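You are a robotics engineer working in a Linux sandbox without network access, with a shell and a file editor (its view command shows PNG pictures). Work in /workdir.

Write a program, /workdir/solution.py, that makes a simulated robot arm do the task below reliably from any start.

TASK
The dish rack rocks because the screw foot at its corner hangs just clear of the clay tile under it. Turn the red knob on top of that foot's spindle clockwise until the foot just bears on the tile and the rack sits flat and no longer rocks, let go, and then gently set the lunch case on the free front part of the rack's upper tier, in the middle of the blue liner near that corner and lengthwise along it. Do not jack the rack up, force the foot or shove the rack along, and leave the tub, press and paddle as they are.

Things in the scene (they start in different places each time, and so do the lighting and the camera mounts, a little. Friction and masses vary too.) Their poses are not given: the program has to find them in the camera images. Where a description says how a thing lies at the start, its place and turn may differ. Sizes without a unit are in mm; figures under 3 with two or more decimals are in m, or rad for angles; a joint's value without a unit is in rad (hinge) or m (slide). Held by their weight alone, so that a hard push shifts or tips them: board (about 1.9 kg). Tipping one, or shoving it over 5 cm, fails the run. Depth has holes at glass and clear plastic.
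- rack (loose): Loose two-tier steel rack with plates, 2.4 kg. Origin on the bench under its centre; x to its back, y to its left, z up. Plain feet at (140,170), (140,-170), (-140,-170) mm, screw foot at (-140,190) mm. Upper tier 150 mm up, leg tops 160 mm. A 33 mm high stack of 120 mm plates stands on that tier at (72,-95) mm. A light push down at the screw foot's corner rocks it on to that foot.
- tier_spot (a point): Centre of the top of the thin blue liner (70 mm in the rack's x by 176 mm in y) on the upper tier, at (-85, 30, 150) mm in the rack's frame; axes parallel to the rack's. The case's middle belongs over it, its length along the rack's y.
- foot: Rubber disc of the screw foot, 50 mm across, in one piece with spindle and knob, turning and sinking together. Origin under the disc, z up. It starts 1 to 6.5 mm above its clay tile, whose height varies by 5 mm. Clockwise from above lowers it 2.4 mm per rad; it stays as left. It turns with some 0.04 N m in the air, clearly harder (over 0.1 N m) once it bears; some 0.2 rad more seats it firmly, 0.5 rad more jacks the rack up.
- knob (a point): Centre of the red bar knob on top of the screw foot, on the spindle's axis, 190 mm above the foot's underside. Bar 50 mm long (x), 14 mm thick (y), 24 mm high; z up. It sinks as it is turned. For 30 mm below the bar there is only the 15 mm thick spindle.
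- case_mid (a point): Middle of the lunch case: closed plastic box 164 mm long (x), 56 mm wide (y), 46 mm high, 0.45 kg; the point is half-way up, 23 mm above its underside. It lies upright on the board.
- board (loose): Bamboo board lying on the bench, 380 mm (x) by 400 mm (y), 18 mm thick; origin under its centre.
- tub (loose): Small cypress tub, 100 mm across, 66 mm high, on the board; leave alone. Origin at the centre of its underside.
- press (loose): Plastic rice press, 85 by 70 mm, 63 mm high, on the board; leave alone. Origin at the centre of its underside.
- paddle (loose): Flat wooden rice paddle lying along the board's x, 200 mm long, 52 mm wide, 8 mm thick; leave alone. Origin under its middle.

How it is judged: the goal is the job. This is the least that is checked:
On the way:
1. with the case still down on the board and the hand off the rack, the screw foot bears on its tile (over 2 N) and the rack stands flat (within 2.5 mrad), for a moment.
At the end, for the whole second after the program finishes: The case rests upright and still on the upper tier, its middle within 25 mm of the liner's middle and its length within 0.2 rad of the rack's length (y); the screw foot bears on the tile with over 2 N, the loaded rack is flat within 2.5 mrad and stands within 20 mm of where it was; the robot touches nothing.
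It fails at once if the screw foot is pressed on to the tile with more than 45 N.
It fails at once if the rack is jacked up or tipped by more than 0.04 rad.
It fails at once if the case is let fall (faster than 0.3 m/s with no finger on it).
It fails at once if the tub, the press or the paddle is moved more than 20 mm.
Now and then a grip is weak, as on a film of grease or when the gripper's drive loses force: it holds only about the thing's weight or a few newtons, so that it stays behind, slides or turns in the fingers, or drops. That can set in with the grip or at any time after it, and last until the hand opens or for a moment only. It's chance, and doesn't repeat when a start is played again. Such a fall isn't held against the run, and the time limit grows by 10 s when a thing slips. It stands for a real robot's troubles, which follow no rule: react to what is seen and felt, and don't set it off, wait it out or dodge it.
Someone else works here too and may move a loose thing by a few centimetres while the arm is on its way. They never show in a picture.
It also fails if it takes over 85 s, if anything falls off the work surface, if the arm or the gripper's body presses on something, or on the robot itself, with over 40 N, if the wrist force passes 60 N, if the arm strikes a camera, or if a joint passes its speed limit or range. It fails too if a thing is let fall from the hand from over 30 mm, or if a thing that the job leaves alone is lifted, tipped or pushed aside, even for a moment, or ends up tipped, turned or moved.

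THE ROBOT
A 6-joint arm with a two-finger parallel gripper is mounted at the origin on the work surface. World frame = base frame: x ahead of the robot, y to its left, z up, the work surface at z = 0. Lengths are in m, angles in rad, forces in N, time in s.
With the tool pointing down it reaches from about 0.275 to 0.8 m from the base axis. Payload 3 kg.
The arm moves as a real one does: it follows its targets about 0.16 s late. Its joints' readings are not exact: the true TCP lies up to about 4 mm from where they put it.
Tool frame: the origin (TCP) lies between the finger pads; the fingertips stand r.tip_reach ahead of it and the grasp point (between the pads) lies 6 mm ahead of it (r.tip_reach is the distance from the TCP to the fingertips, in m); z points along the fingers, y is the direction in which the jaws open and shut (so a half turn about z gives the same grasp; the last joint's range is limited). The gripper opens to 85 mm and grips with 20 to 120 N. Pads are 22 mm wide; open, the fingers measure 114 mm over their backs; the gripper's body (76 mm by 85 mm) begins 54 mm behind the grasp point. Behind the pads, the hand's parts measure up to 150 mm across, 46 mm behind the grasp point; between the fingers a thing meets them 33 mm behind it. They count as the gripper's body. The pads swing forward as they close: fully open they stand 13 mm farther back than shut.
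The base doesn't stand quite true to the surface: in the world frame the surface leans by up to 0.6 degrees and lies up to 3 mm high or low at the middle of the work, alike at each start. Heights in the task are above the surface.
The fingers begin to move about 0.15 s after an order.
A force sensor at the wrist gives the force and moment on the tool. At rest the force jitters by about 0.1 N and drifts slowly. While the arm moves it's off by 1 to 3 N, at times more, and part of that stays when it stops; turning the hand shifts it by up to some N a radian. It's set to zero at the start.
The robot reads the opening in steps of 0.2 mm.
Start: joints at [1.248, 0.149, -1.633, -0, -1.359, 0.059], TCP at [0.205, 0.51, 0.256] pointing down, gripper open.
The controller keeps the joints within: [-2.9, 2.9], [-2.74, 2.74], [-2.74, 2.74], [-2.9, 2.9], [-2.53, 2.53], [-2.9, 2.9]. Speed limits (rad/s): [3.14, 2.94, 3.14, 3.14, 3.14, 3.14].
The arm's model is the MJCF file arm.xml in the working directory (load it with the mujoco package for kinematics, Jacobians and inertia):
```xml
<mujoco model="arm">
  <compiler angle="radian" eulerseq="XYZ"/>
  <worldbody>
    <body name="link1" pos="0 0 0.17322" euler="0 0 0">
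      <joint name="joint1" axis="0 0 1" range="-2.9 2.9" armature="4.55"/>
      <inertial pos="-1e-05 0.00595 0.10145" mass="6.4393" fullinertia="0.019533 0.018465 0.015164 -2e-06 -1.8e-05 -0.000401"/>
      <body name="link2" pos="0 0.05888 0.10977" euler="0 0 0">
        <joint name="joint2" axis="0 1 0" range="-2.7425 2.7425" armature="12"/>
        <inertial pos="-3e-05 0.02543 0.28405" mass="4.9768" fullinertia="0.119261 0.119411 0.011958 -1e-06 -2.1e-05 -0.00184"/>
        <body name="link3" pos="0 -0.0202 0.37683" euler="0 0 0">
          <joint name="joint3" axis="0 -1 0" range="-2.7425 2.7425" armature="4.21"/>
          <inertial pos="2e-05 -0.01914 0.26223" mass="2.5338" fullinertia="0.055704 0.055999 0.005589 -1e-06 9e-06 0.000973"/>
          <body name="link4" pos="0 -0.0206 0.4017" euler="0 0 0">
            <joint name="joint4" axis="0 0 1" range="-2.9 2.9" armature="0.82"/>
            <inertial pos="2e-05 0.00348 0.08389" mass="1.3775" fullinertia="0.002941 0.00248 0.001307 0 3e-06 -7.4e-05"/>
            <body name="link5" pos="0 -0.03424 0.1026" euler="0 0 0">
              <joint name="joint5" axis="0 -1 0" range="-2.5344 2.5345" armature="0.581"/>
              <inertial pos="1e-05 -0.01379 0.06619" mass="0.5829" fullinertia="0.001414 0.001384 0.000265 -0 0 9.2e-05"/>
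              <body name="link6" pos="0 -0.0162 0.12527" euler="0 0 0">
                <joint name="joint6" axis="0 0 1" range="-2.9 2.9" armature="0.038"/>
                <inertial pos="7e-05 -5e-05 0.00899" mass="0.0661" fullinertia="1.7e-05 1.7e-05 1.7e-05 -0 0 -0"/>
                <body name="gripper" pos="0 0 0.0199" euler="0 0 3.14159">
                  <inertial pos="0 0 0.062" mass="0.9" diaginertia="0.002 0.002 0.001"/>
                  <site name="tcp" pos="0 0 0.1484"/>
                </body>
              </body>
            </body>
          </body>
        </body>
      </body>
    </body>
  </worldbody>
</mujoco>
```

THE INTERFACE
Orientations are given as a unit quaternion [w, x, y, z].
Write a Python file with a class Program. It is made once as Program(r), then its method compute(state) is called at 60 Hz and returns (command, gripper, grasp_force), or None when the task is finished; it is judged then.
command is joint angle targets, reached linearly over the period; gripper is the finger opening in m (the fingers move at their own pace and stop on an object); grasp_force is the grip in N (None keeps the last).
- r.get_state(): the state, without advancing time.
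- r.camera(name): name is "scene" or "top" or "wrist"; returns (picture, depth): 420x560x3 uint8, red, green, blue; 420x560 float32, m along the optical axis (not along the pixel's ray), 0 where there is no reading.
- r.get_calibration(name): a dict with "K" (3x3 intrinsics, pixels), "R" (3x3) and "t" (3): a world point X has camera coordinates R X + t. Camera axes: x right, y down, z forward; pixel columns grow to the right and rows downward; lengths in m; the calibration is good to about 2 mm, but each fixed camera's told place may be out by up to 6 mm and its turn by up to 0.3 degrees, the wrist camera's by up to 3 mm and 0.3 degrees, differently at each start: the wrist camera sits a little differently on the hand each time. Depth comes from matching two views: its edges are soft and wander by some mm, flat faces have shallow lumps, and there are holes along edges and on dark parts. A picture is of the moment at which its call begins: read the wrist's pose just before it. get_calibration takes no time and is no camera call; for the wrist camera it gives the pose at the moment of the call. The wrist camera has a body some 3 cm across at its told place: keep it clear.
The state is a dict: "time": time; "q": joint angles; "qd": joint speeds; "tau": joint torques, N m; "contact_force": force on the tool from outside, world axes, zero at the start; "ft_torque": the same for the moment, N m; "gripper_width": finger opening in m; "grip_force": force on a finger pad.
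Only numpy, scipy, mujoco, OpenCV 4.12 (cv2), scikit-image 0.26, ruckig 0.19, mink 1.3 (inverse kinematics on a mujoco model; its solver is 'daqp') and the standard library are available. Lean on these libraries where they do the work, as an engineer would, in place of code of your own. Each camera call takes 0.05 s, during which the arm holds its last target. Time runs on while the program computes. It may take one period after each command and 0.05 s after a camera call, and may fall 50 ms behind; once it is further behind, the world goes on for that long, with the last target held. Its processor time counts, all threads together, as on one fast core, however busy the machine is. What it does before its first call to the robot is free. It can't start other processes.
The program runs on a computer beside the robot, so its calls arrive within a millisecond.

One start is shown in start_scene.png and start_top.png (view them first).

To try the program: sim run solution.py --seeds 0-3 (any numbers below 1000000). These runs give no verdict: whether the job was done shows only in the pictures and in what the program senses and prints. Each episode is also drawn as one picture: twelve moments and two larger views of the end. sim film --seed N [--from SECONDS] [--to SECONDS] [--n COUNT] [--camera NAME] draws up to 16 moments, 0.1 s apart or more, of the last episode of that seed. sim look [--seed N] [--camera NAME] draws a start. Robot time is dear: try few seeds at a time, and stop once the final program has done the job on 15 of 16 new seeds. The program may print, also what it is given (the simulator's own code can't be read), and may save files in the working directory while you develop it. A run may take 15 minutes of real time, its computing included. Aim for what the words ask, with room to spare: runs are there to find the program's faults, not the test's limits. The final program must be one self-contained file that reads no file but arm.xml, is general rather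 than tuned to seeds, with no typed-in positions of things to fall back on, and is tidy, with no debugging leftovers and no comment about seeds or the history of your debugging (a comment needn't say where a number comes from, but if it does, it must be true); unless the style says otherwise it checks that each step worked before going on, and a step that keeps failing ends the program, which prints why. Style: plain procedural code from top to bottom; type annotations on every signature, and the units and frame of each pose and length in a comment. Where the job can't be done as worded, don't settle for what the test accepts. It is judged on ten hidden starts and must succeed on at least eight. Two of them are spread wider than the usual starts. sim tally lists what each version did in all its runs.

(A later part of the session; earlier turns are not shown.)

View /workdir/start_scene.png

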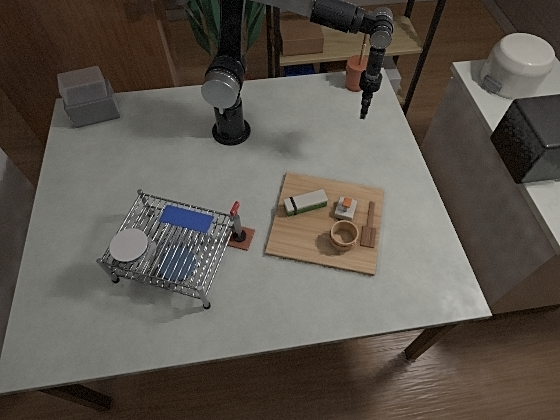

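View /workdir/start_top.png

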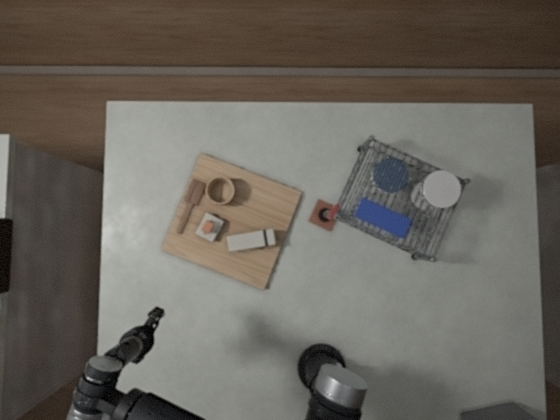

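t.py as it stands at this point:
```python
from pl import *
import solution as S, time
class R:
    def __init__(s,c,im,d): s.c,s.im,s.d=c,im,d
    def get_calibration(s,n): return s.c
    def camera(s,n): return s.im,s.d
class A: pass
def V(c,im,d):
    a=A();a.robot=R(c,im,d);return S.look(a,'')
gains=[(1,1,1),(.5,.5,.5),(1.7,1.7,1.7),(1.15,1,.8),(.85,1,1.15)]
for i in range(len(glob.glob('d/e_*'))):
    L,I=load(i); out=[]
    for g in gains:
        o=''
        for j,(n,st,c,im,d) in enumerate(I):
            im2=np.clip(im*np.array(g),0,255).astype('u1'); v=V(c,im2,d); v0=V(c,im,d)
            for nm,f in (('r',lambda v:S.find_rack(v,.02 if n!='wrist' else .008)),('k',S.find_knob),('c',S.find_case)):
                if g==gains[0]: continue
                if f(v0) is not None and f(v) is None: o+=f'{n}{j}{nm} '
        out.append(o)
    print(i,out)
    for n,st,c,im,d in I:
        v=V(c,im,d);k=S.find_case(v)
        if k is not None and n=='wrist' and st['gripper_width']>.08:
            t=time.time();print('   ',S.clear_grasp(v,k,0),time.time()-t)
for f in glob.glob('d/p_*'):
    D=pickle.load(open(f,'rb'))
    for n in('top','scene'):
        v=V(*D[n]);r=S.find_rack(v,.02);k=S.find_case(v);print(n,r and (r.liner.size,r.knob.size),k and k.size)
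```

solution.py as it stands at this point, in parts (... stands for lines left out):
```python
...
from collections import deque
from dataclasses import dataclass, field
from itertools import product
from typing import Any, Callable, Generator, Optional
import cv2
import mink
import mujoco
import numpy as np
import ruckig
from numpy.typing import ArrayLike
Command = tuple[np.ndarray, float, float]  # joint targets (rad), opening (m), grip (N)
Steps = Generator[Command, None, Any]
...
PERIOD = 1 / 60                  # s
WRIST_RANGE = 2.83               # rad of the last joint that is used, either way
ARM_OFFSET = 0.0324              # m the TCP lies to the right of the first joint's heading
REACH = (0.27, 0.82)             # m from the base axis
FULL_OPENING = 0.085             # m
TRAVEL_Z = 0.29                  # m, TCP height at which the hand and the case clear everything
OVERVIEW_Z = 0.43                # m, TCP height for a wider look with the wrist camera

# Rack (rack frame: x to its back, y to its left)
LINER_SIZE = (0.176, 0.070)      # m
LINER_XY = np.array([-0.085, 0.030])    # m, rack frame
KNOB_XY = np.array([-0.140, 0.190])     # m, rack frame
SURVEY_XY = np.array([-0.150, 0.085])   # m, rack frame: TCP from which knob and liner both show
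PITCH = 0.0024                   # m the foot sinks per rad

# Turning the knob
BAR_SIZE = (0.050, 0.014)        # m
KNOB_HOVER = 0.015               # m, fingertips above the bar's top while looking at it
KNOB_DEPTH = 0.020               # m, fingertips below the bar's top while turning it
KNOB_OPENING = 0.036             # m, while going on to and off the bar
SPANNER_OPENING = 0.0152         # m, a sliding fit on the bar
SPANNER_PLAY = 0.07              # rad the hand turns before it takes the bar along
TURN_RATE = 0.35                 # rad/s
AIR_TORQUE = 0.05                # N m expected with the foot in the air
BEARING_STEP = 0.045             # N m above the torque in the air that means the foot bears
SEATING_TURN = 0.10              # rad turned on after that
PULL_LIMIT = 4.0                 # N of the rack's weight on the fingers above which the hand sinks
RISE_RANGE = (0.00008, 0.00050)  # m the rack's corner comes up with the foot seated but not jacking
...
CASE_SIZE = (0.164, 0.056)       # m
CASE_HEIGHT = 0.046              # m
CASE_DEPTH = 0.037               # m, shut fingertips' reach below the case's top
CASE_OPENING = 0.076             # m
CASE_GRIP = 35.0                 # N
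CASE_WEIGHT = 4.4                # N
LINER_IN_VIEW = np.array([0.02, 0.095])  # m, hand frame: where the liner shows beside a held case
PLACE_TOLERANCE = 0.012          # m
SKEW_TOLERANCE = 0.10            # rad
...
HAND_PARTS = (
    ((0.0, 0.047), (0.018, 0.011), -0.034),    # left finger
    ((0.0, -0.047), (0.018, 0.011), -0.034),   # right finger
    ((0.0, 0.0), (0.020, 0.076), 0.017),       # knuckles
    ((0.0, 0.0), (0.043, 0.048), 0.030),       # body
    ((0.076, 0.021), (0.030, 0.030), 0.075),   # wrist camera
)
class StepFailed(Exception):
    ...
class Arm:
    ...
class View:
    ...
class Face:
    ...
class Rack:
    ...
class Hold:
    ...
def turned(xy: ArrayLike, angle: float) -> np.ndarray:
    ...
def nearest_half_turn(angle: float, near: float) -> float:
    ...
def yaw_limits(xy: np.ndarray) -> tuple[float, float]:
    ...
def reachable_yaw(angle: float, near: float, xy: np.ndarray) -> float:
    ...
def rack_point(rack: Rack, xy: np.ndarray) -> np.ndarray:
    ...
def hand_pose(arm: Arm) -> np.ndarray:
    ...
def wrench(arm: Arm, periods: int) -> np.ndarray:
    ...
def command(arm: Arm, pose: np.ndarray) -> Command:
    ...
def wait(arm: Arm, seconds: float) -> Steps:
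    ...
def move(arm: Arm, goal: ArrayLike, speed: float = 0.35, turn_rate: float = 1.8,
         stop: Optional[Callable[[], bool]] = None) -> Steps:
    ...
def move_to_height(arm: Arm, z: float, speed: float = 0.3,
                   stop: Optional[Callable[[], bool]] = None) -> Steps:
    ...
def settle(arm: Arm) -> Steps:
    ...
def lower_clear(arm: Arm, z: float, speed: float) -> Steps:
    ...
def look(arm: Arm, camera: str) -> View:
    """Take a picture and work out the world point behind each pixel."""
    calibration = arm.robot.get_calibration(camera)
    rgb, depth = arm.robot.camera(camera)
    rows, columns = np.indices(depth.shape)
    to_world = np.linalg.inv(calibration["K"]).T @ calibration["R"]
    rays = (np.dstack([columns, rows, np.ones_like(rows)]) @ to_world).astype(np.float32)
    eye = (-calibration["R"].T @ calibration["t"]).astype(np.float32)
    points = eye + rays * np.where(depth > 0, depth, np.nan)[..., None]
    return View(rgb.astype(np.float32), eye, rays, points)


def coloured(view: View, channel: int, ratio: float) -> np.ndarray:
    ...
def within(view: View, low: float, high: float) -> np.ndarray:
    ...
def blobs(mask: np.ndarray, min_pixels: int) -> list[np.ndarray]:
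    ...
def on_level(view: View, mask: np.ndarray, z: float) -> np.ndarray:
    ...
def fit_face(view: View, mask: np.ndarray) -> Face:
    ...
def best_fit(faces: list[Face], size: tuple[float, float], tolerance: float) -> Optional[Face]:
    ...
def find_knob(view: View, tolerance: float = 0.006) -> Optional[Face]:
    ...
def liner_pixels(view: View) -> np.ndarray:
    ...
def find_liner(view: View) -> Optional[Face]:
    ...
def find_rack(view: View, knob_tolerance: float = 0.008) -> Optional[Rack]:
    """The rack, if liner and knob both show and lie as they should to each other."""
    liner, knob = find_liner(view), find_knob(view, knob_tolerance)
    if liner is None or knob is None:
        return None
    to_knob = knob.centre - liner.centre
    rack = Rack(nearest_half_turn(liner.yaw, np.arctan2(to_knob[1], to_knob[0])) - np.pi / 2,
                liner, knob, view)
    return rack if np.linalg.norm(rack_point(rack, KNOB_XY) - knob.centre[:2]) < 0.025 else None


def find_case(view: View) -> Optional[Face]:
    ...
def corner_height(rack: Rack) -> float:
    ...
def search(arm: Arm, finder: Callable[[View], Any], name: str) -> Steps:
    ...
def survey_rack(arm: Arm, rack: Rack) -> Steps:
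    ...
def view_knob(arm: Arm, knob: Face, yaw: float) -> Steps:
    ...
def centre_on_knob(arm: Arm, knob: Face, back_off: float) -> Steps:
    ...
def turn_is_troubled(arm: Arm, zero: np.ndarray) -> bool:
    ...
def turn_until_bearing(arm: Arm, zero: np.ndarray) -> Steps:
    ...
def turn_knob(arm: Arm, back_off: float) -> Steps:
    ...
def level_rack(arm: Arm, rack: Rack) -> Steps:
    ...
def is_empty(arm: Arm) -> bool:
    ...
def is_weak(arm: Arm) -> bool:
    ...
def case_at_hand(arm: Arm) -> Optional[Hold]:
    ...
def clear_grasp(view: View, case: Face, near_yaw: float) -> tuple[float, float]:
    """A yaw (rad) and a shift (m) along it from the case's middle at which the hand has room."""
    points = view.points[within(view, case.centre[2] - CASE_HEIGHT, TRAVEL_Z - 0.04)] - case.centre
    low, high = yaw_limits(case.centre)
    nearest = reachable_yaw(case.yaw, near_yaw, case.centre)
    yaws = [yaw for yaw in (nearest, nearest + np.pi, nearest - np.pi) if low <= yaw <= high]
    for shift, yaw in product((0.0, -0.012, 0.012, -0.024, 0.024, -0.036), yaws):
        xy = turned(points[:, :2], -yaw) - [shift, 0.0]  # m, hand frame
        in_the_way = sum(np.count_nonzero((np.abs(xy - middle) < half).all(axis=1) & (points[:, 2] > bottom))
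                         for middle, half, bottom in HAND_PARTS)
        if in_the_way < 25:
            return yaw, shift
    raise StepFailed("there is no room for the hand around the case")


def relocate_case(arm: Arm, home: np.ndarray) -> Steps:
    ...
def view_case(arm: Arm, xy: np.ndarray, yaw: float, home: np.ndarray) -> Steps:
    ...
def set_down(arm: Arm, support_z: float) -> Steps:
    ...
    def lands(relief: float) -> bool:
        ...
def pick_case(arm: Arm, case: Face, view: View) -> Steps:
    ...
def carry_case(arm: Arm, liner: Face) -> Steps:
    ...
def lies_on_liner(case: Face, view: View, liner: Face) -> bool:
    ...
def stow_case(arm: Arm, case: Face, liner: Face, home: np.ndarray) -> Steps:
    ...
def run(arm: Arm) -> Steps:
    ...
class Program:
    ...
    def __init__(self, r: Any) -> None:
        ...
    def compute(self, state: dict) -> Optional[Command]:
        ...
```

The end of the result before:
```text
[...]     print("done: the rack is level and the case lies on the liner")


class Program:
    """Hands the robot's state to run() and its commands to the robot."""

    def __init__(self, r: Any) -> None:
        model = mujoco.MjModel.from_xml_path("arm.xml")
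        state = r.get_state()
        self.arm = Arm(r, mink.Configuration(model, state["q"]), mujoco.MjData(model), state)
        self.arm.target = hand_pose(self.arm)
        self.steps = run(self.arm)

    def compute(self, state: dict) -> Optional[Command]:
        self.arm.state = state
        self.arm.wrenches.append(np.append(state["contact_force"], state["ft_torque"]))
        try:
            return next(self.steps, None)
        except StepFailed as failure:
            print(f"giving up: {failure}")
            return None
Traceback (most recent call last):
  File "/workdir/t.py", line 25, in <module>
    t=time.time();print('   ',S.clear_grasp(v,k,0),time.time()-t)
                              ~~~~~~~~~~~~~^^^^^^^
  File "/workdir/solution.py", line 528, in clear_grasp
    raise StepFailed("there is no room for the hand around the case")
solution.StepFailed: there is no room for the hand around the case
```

```bash
cd /workdir; cat > t2.py <<'E'
exec(open('t.py').read().split('gains=')[0])
print(len(glob.glob('d/e_*')))
L,I=load(1)
for n,st,c,im,d in I:
    v=V(c,im,d);k=S.find_case(v)
    if k is not None and n=='wrist' and st['gripper_width']>.08:
        print(st['time'],k.centre,k.size,v.eye)
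        pts=v.points[S.within(v,k.centre[2]-.046,.25)]-k.centre
        xy=S.turned(pts[:,:2],-k.yaw)
        for m,h,b in S.HAND_PARTS:
            q=(abs(xy-m)<h).all(1)&(pts[:,2]>b); print('  ',q.sum(),np.c_[xy,pts[:,2]][q][::40][:5].round(4).tolist())
        cv2.imwrite('m.png',np.hstack([im[...,::-1],hm(c,d,0,.1)]))
        if (st['time']<25): break
E
python t2.py
```

View /workdir/m.png

```text
6
3.6 [0.52988464 0.15706866 0.05700067] [0.16435371 0.06153051] [ 0.54211974 -0.13908285  0.40750372]
   0 []
   34 [[-0.0179, -0.0522, -0.0293]]
   0 []
   0 []
   0 []
```

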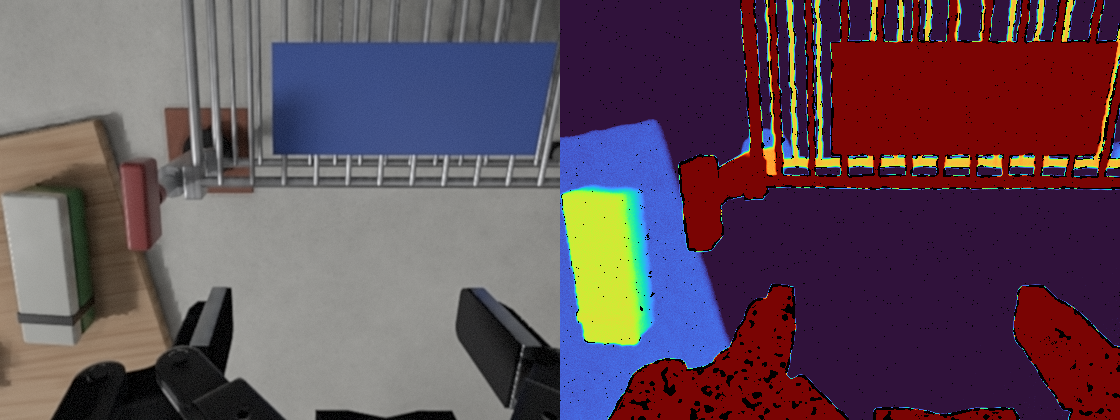

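```bash
cd /workdir; python - <<'E'
s=open('solution.py').read()
def rep(a,b):
    global s
    assert s.count(a)==1,a
    s=s.replace(a,b)
rep("np.array([-0.150, 0.085])","np.array([-0.150, 0.068])")
rep('''    points = view.points[within(view, case.centre[2] - CASE_HEIGHT, TRAVEL_Z - 0.04)] - case.centre
''','''    own = cv2.dilate(case.mask.astype(np.uint8), np.ones((15, 15), np.uint8)) > 0  # with its soft edges
    points = view.points[~own & within(view, case.centre[2] - CASE_HEIGHT, TRAVEL_Z - 0.04)] - case.centre
''')
rep('''    """Take a picture and work out the world point behind each pixel."""''','''    """Take a picture, balance its colours on the grey bench and find the world point behind each pixel."""''')
rep('''    return View(rgb.astype(np.float32), eye, rays, points)
''','''    bench = rgb[np.abs(points[..., 2]) < 0.008]
    grey = np.median(bench[::10], axis=0) + 1.0 if len(bench) > 10000 else np.ones(3)
    return View(rgb * np.float32(grey.mean() / grey), eye, rays, points)
''')
rep('''    """The rack, if liner and knob both show and lie as they should to each other."""''','''    """The rack, if the liner and the knob (its size within knob_tolerance, m) both show where they belong."""''')
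open('solution.py','w').write(s)
E
sed -i "s/if k is not None and n=='wrist' and st\['gripper_width'\]>.08:/if k is not None and n=='wrist' and st['gripper_width']>.08 and np.linalg.norm(k.centre[:2]-v.eye[:2])<.11:/" t.py; python t.py
```

```text
0 ['', '', '', '', '']
    (np.float64(-0.6920578292995883), 0.0) 0.010838747024536133
    (np.float64(-1.459078549989322), 0.0) 0.004185914993286133
1 ['', '', '', '', '']
    (np.float64(-0.6462697677827194), 0.0) 0.00850987434387207
    (np.float64(-0.6464034584694414), 0.0) 0.00875091552734375
    (np.float64(0.9877203756235311), 0.0) 0.0038475990295410156
2 ['', '', '', '', '']
    (np.float64(-0.2211208005706795), 0.0) 0.012075662612915039
    (np.float64(1.2537066521304485), 0.0) 0.0021185874938964844
3 ['', '', '', '', '']
    (np.float64(-0.28818612103770924), 0.0) 0.012137651443481445
    (np.float64(-1.4361033593966674), 0.0) 0.0038628578186035156
4 ['', '', '', '', '']
    (np.float64(0.3936460352033291), 0.012) 0.026261568069458008
    (np.float64(-1.1635401735512039), 0.0) 0.003976583480834961
    (np.float64(-1.313136123830489), -0.012) 0.004269123077392578
5 ['', '', '', '', '']
    (np.float64(-0.25769652182377323), 0.0) 0.01044011116027832
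    (np.float64(-1.1924671962850493), -0.024) 0.08479070663452148
    (np.float64(-1.3187829075135682), 0.0) 0.0022687911987304688
top (array([0.16764737, 0.06873695]), array([0.04126914, 0.00965675])) [0.15654015 0.05137911]
scene (array([0.17023531, 0.06997861]), array([0.04015363, 0.00603733])) [0.16065424 0.06061546]
top (array([0.17109152, 0.06629919]), array([0.03719308, 0.0080249 ])) [0.15962244 0.05578231]
scene (array([0.17528378, 0.0697506 ]), array([0.0364468 , 0.00565886])) [0.15650423 0.05173728]
```

```bash
cd /workdir; cat > t2.py <<'E'
exec(open('t.py').read().split('gains=')[0])
o=[]
for i in (4,5):
  L,I=load(i)
  for n,st,c,im,d in I:
    v=V(c,im,d);k=S.find_case(v)
    if k is not None and n=='wrist' and st['gripper_width']>.08 and np.linalg.norm(k.centre[:2]-v.eye[:2])<.11 and S.clear_grasp(v,k,0)[1]:
        yaw=S.reachable_yaw(k.yaw,0,k.centre)
        own = cv2.dilate(k.mask.astype(np.uint8), np.ones((15, 15), np.uint8)) > 0
        pts=v.points-k.centre; xy=S.turned(pts[...,:2],-yaw); im=im.copy()
        for m,h,b in S.HAND_PARTS:
            q=(abs(xy-m)<h).all(-1)&(pts[...,2]>b)&~own&(v.points[...,2]<.25); print('  ',q.sum(),np.dstack([xy,pts[...,2]])[q][::20][:3].round(4).tolist()); im[q]=(255,0,255)
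        o.append(np.vstack([im[...,::-1],hm(c,d,k.centre[2]-.06,k.centre[2]+.03)]))
cv2.imwrite('m.png',np.hstack(o))
E
python t2.py
```

View /workdir/m.png

```text
   7 [[-0.0025, 0.0572, 0.1775]]
   1 [[-0.0152, -0.0569, 0.1739]]
   21 [[-0.0156, 0.0693, 0.15], [-0.0161, 0.0551, 0.1792]]
   0 []
   0 []
   1 [[0.0104, 0.0579, 0.0555]]
   6 [[0.0071, -0.0519, 0.0539]]
   17 [[0.0071, -0.0519, 0.0539]]
   7 [[0.0124, -0.0473, 0.0563]]
   0 []
   0 []
   16 [[0.0027, -0.0454, 0.198]]
   23 [[0.0029, 0.0714, 0.1967], [0.013, 0.0656, 0.2057]]
   14 [[0.0027, -0.0454, 0.198]]
   0 []
```

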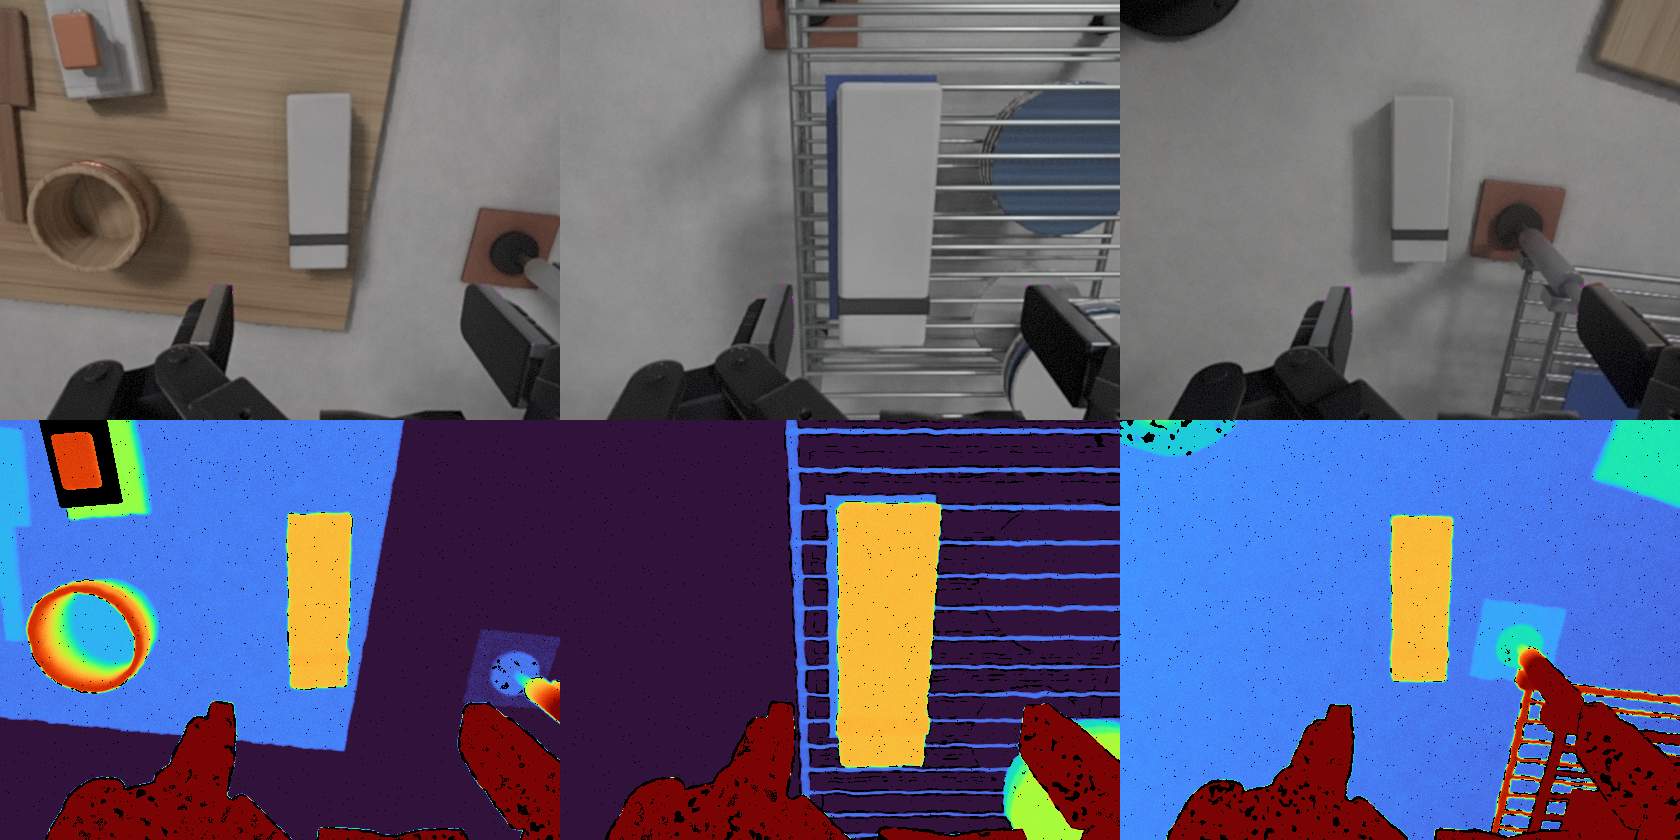

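```bash
cd /workdir; python - <<'E'
s=open('solution.py').read()
def rep(a,b):
    global s
    assert s.count(a)==1,a
    s=s.replace(a,b)
rep('''    own = cv2.dilate(case.mask.astype(np.uint8), np.ones((15, 15), np.uint8)) > 0  # with its soft edges
    points = view.points[~own & within(view, case.centre[2] - CASE_HEIGHT, TRAVEL_Z - 0.04)] - case.centre
''','''    hand_z = TRAVEL_Z - 0.04  # m; what is higher is the hand itself
    case_or_hand = (case.mask | (view.points[..., 2] > hand_z)).astype(np.uint8)
    others = cv2.dilate(case_or_hand, np.ones((15, 15), np.uint8)) == 0  # clear of their soft depth edges
    points = view.points[others & within(view, case.centre[2] - CASE_HEIGHT, hand_z)] - case.centre
''')
open('solution.py','w').write(s)
E
sed -i 's/^gains=.*/gains=[(1,1,1)]/' t.py; python t.py | grep np.f; sim run solution.py --seeds 100-103
```

```text
    (np.float64(-0.6920578292995883), 0.0) 0.009207010269165039
    (np.float64(-1.459078549989322), 0.0) 0.003802061080932617
    (np.float64(-0.6462697677827194), 0.0) 0.00785207748413086
    (np.float64(-0.6464034584694414), 0.0) 0.008446693420410156
    (np.float64(0.9877203756235311), 0.0) 0.003790140151977539
    (np.float64(-0.2211208005706795), 0.0) 0.010466814041137695
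    (np.float64(1.2537066521304485), 0.0) 0.0019860267639160156
    (np.float64(-0.28818612103770924), 0.0) 0.011862754821777344
    (np.float64(-1.4361033593966674), 0.0) 0.0039026737213134766
    (np.float64(0.3936460352033291), 0.0) 0.010879278182983398
    (np.float64(-1.1635401735512039), 0.0) 0.004236936569213867
    (np.float64(-1.313136123830489), 0.0) 0.002257823944091797
    (np.float64(-0.25769652182377323), 0.0) 0.010902881622314453
    (np.float64(-1.1924671962850493), 0.0) 0.014682531356811523
    (np.float64(-1.3187829075135682), 0.0) 0.0019335746765136719
seed 100: ran (37.38 s)
  peaks (forces smoothed over 0.04 s; joint_speed as a share of its limit): {'wrist_N': 14.86, 'joint_speed': 0.66}
  printed:
    turned the hand 1.07 rad clockwise
    the rack's corner has come up 0.23 mm
    the case lies 2 mm from the liner's middle
    done: the rack is level and the case lies on the liner
seed 101: ran (36.13 s)
  peaks (forces smoothed over 0.04 s; joint_speed as a share of its limit): {'wrist_N': 13.11, 'joint_speed': 0.67}
  printed:
    turned the hand 1.02 rad clockwise
    the rack's corner has come up 0.19 mm
    the case lies 2 mm from the liner's middle
    done: the rack is level and the case lies on the liner
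seed 102: ran (36.78 s)
  peaks (forces smoothed over 0.04 s; joint_speed as a share of its limit): {'wrist_N': 10.93, 'joint_speed': 0.56}
  printed:
    turned the hand 0.92 rad clockwise
    the rack's corner has come up 0.24 mm
    the case lies 1 mm from the liner's middle
    done: the rack is level and the case lies on the liner
seed 103: ran (38.97 s)
  peaks (forces smoothed over 0.04 s; joint_speed as a share of its limit): {'wrist_N': 12.27, 'joint_speed': 0.56}
  printed:
    turned the hand 2.19 rad clockwise
    the rack's corner has come up 0.29 mm
    the case lies 3 mm from the liner's middle
    done: the rack is level and the case lies on the liner
seed 100 drawn, picture: /workdir/pics/film_22_100.png
seed 101 drawn, picture: /workdir/pics/film_22_101.png
seed 102 drawn, picture: /workdir/pics/film_22_102.png
seed 103 drawn, picture: /workdir/pics/film_22_103.png
4 run
```

```bash
cd /workdir; sim run solution.py --seeds 104-109 | grep -v drawn
```

```text
seed 104: ran (36.62 s)
  peaks (forces smoothed over 0.04 s; joint_speed as a share of its limit): {'wrist_N': 13.36, 'joint_speed': 0.56}
  printed:
    turned the hand 1.29 rad clockwise
    the rack's corner has come up 0.21 mm
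    the case lies 2 mm from the liner's middle
    done: the rack is level and the case lies on the liner
seed 105: ran (35.8 s)
  peaks (forces smoothed over 0.04 s; joint_speed as a share of its limit): {'wrist_N': 13.18, 'joint_speed': 0.68}
  printed:
    turned the hand 0.95 rad clockwise
    the rack's corner has come up 0.25 mm
    the case lies 2 mm from the liner's middle
    done: the rack is level and the case lies on the liner
seed 106: ran (40.37 s)
  peaks (forces smoothed over 0.04 s; joint_speed as a share of its limit): {'wrist_N': 17.58, 'joint_speed': 0.62}
  printed:
    turned the hand 2.20 rad clockwise
    the rack's corner has come up 0.23 mm
    the case lies 2 mm from the liner's middle
    done: the rack is level and the case lies on the liner
seed 107: ran (37.93 s)
  peaks (forces smoothed over 0.04 s; joint_speed as a share of its limit): {'wrist_N': 22.85, 'joint_speed': 0.64}
  printed:
    turned the hand 1.83 rad clockwise
    the rack's corner has come up 0.28 mm
    the case lies 4 mm from the liner's middle
    done: the rack is level and the case lies on the liner
seed 108: ran (37.83 s)
  peaks (forces smoothed over 0.04 s; joint_speed as a share of its limit): {'wrist_N': 16.64, 'joint_speed': 0.56}
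  printed:
    turned the hand 1.74 rad clockwise
    the rack's corner has come up 0.31 mm
    the case lies 4 mm from the liner's middle
    done: the rack is level and the case lies on the liner
seed 109: ran (51.0 s)
  peaks (forces smoothed over 0.04 s; joint_speed as a share of its limit): {'wrist_N': 15.1, 'joint_speed': 0.62}
  printed:
    the turn ended before the foot was felt to bear
    turned the hand 2.41 rad clockwise
    the rack's corner has come up 0.10 mm
    turned the hand 0.19 rad clockwise
    the rack's corner has come up 0.33 mm
    the case lies 2 mm from the liner's middle
    done: the rack is level and the case lies on the liner
6 run
```

```bash
cd /workdir; sim run solution.py --seeds 110-115 | grep -v drawn; python -c "
import cv2,glob,numpy as np
ims=[cv2.resize(cv2.imread(sorted(glob.glob(f'pics/film_*_{s}.png'))[-1])[675:],(600,225),interpolation=cv2.INTER_AREA) for s in range(100,116)]
cv2.imwrite('m.png',np.vstack([np.hstack(ims[i:i+3]+[ims[0]*0]*(3-len(ims[i:i+3]))) for i in range(0,16,3)]))"; sim tally
```

View /workdir/m.png

```text
seed 110: ran (42.6 s)
  peaks (forces smoothed over 0.04 s; joint_speed as a share of its limit): {'wrist_N': 25.31, 'joint_speed': 0.62}
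  printed:
    turned the hand 2.61 rad clockwise
    the rack's corner has come up 0.28 mm
    the case lies 3 mm from the liner's middle
    done: the rack is level and the case lies on the liner
seed 111: ran (35.78 s)
  peaks (forces smoothed over 0.04 s; joint_speed as a share of its limit): {'wrist_N': 15.33, 'joint_speed': 0.56}
  printed:
    turned the hand 1.07 rad clockwise
    the rack's corner has come up 0.13 mm
    the case lies 2 mm from the liner's middle
    done: the rack is level and the case lies on the liner
seed 112: ran (36.47 s)
  peaks (forces smoothed over 0.04 s; joint_speed as a share of its limit): {'wrist_N': 12.21, 'joint_speed': 0.66}
  printed:
    turned the hand 1.10 rad clockwise
    the rack's corner has come up 0.26 mm
    the case lies 3 mm from the liner's middle
    done: the rack is level and the case lies on the liner
seed 113: ran (50.37 s)
  peaks (forces smoothed over 0.04 s; joint_speed as a share of its limit): {'wrist_N': 15.22, 'joint_speed': 0.65}
  printed:
    turned the hand 1.23 rad clockwise
    the rack's corner has come up -0.01 mm
    turned the hand 0.67 rad clockwise
    the rack's corner has come up 0.23 mm
    the case lies 1 mm from the liner's middle
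    done: the rack is level and the case lies on the liner
seed 114: ran (39.93 s)
  peaks (forces smoothed over 0.04 s; joint_speed as a share of its limit): {'wrist_N': 15.41, 'joint_speed': 0.63}
  printed:
    turned the hand 1.89 rad clockwise
    the rack's corner has come up 0.34 mm
    the case lies 3 mm from the liner's middle
    done: the rack is level and the case lies on the liner
seed 115: ran (37.95 s)
  peaks (forces smoothed over 0.04 s; joint_speed as a share of its limit): {'wrist_N': 18.41, 'joint_speed': 0.65}
  printed:
    turned the hand 1.50 rad clockwise
    the rack's corner has come up 0.16 mm
    the case lies 3 mm from the liner's middle
    done: the rack is level and the case lies on the liner
6 run
version 1, probe.py: 2 runs, on seeds 1-2; peak wrist force 0 N, highest fall 0 mm, largest shift of a thing to be left alone 0 mm
version 2, e1.py: 1 runs, on seeds 1; peak wrist force 61 N, highest fall 0 mm, largest shift of a thing to be left alone 2 mm
version 3, e1.py: 1 runs, on seeds 1; peak wrist force 1 N, highest fall 0 mm, largest shift of a thing to be left alone 0 mm
version 4, e2.py: 1 runs, on seeds 1; peak wrist force 15 N, highest fall 0 mm, largest shift of a thing to be left alone 1 mm
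version 5, dev.py: 1 runs, on seeds 2; peak wrist force 7 N, highest fall 0 mm, largest shift of a thing to be left alone 0 mm
version 6, dev.py: 2 runs, on seeds 3-4; peak wrist force 32 N, highest fall 0 mm, largest shift of a thing to be left alone 0 mm
version 7, dev.py: 4 runs, on seeds 5-8; peak wrist force 17 N, highest fall 0 mm, largest shift of a thing to be left alone 0 mm
version 8, dev.py: 4 runs, on seeds 9-12; peak wrist force 17 N, highest fall 0 mm, largest shift of a thing to be left alone 0 mm
version 9, devA.py: 1 runs, on seeds 13; peak wrist force 12 N, highest fall 0 mm, largest shift of a thing to be left alone 0 mm
version 10, devB.py: 1 runs, on seeds 14; peak wrist force 22 N, highest fall 0 mm, largest shift of a thing to be left alone 0 mm
version 11, solution.py as it stands: 16 runs, on seeds 100-115; peak wrist force 25 N, highest fall 0 mm, largest shift of a thing to be left alone 0 mm
```

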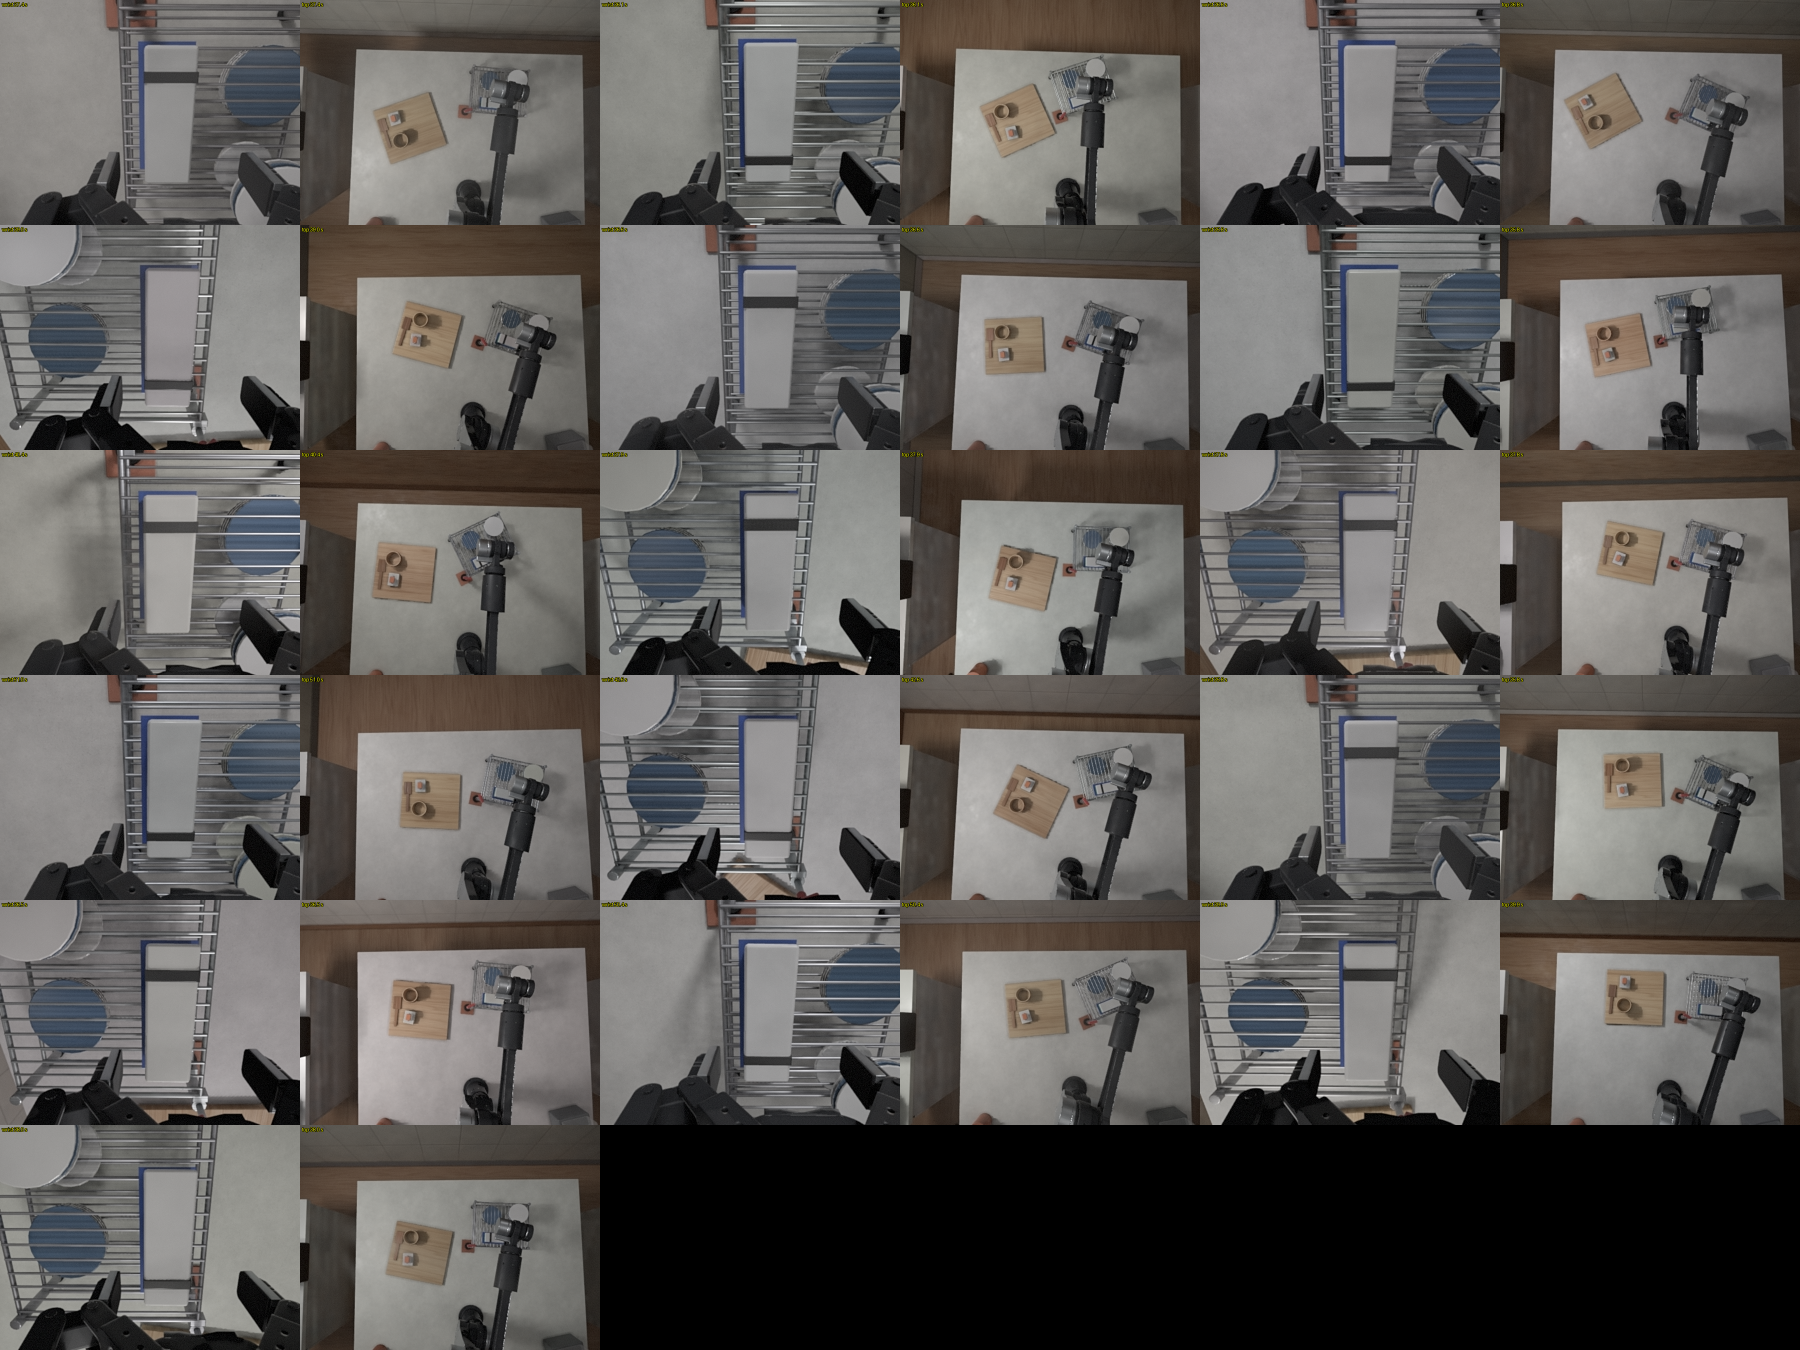

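```bash
cd /workdir; rm -rf d __pycache__ an.py base.py dev*.py e1.py e2.py pl.py probe.py rec.txt t.py t2.py m.png m2.png; grep -n -i -E "DBG|seed|pickle|open\(" solution.py; grep -n "print(" solution.py | wc -l; wc -l solution.py; ls; sim tally | tail -1
```

```text
11
699 solution.py
arm.xml
pics
solution.py
start_scene.png
start_top.png
version 11, solution.py as it stands: 16 runs, on seeds 100-115; peak wrist force 25 N, highest fall 0 mm, largest shift of a thing to be left alone 0 mm
```

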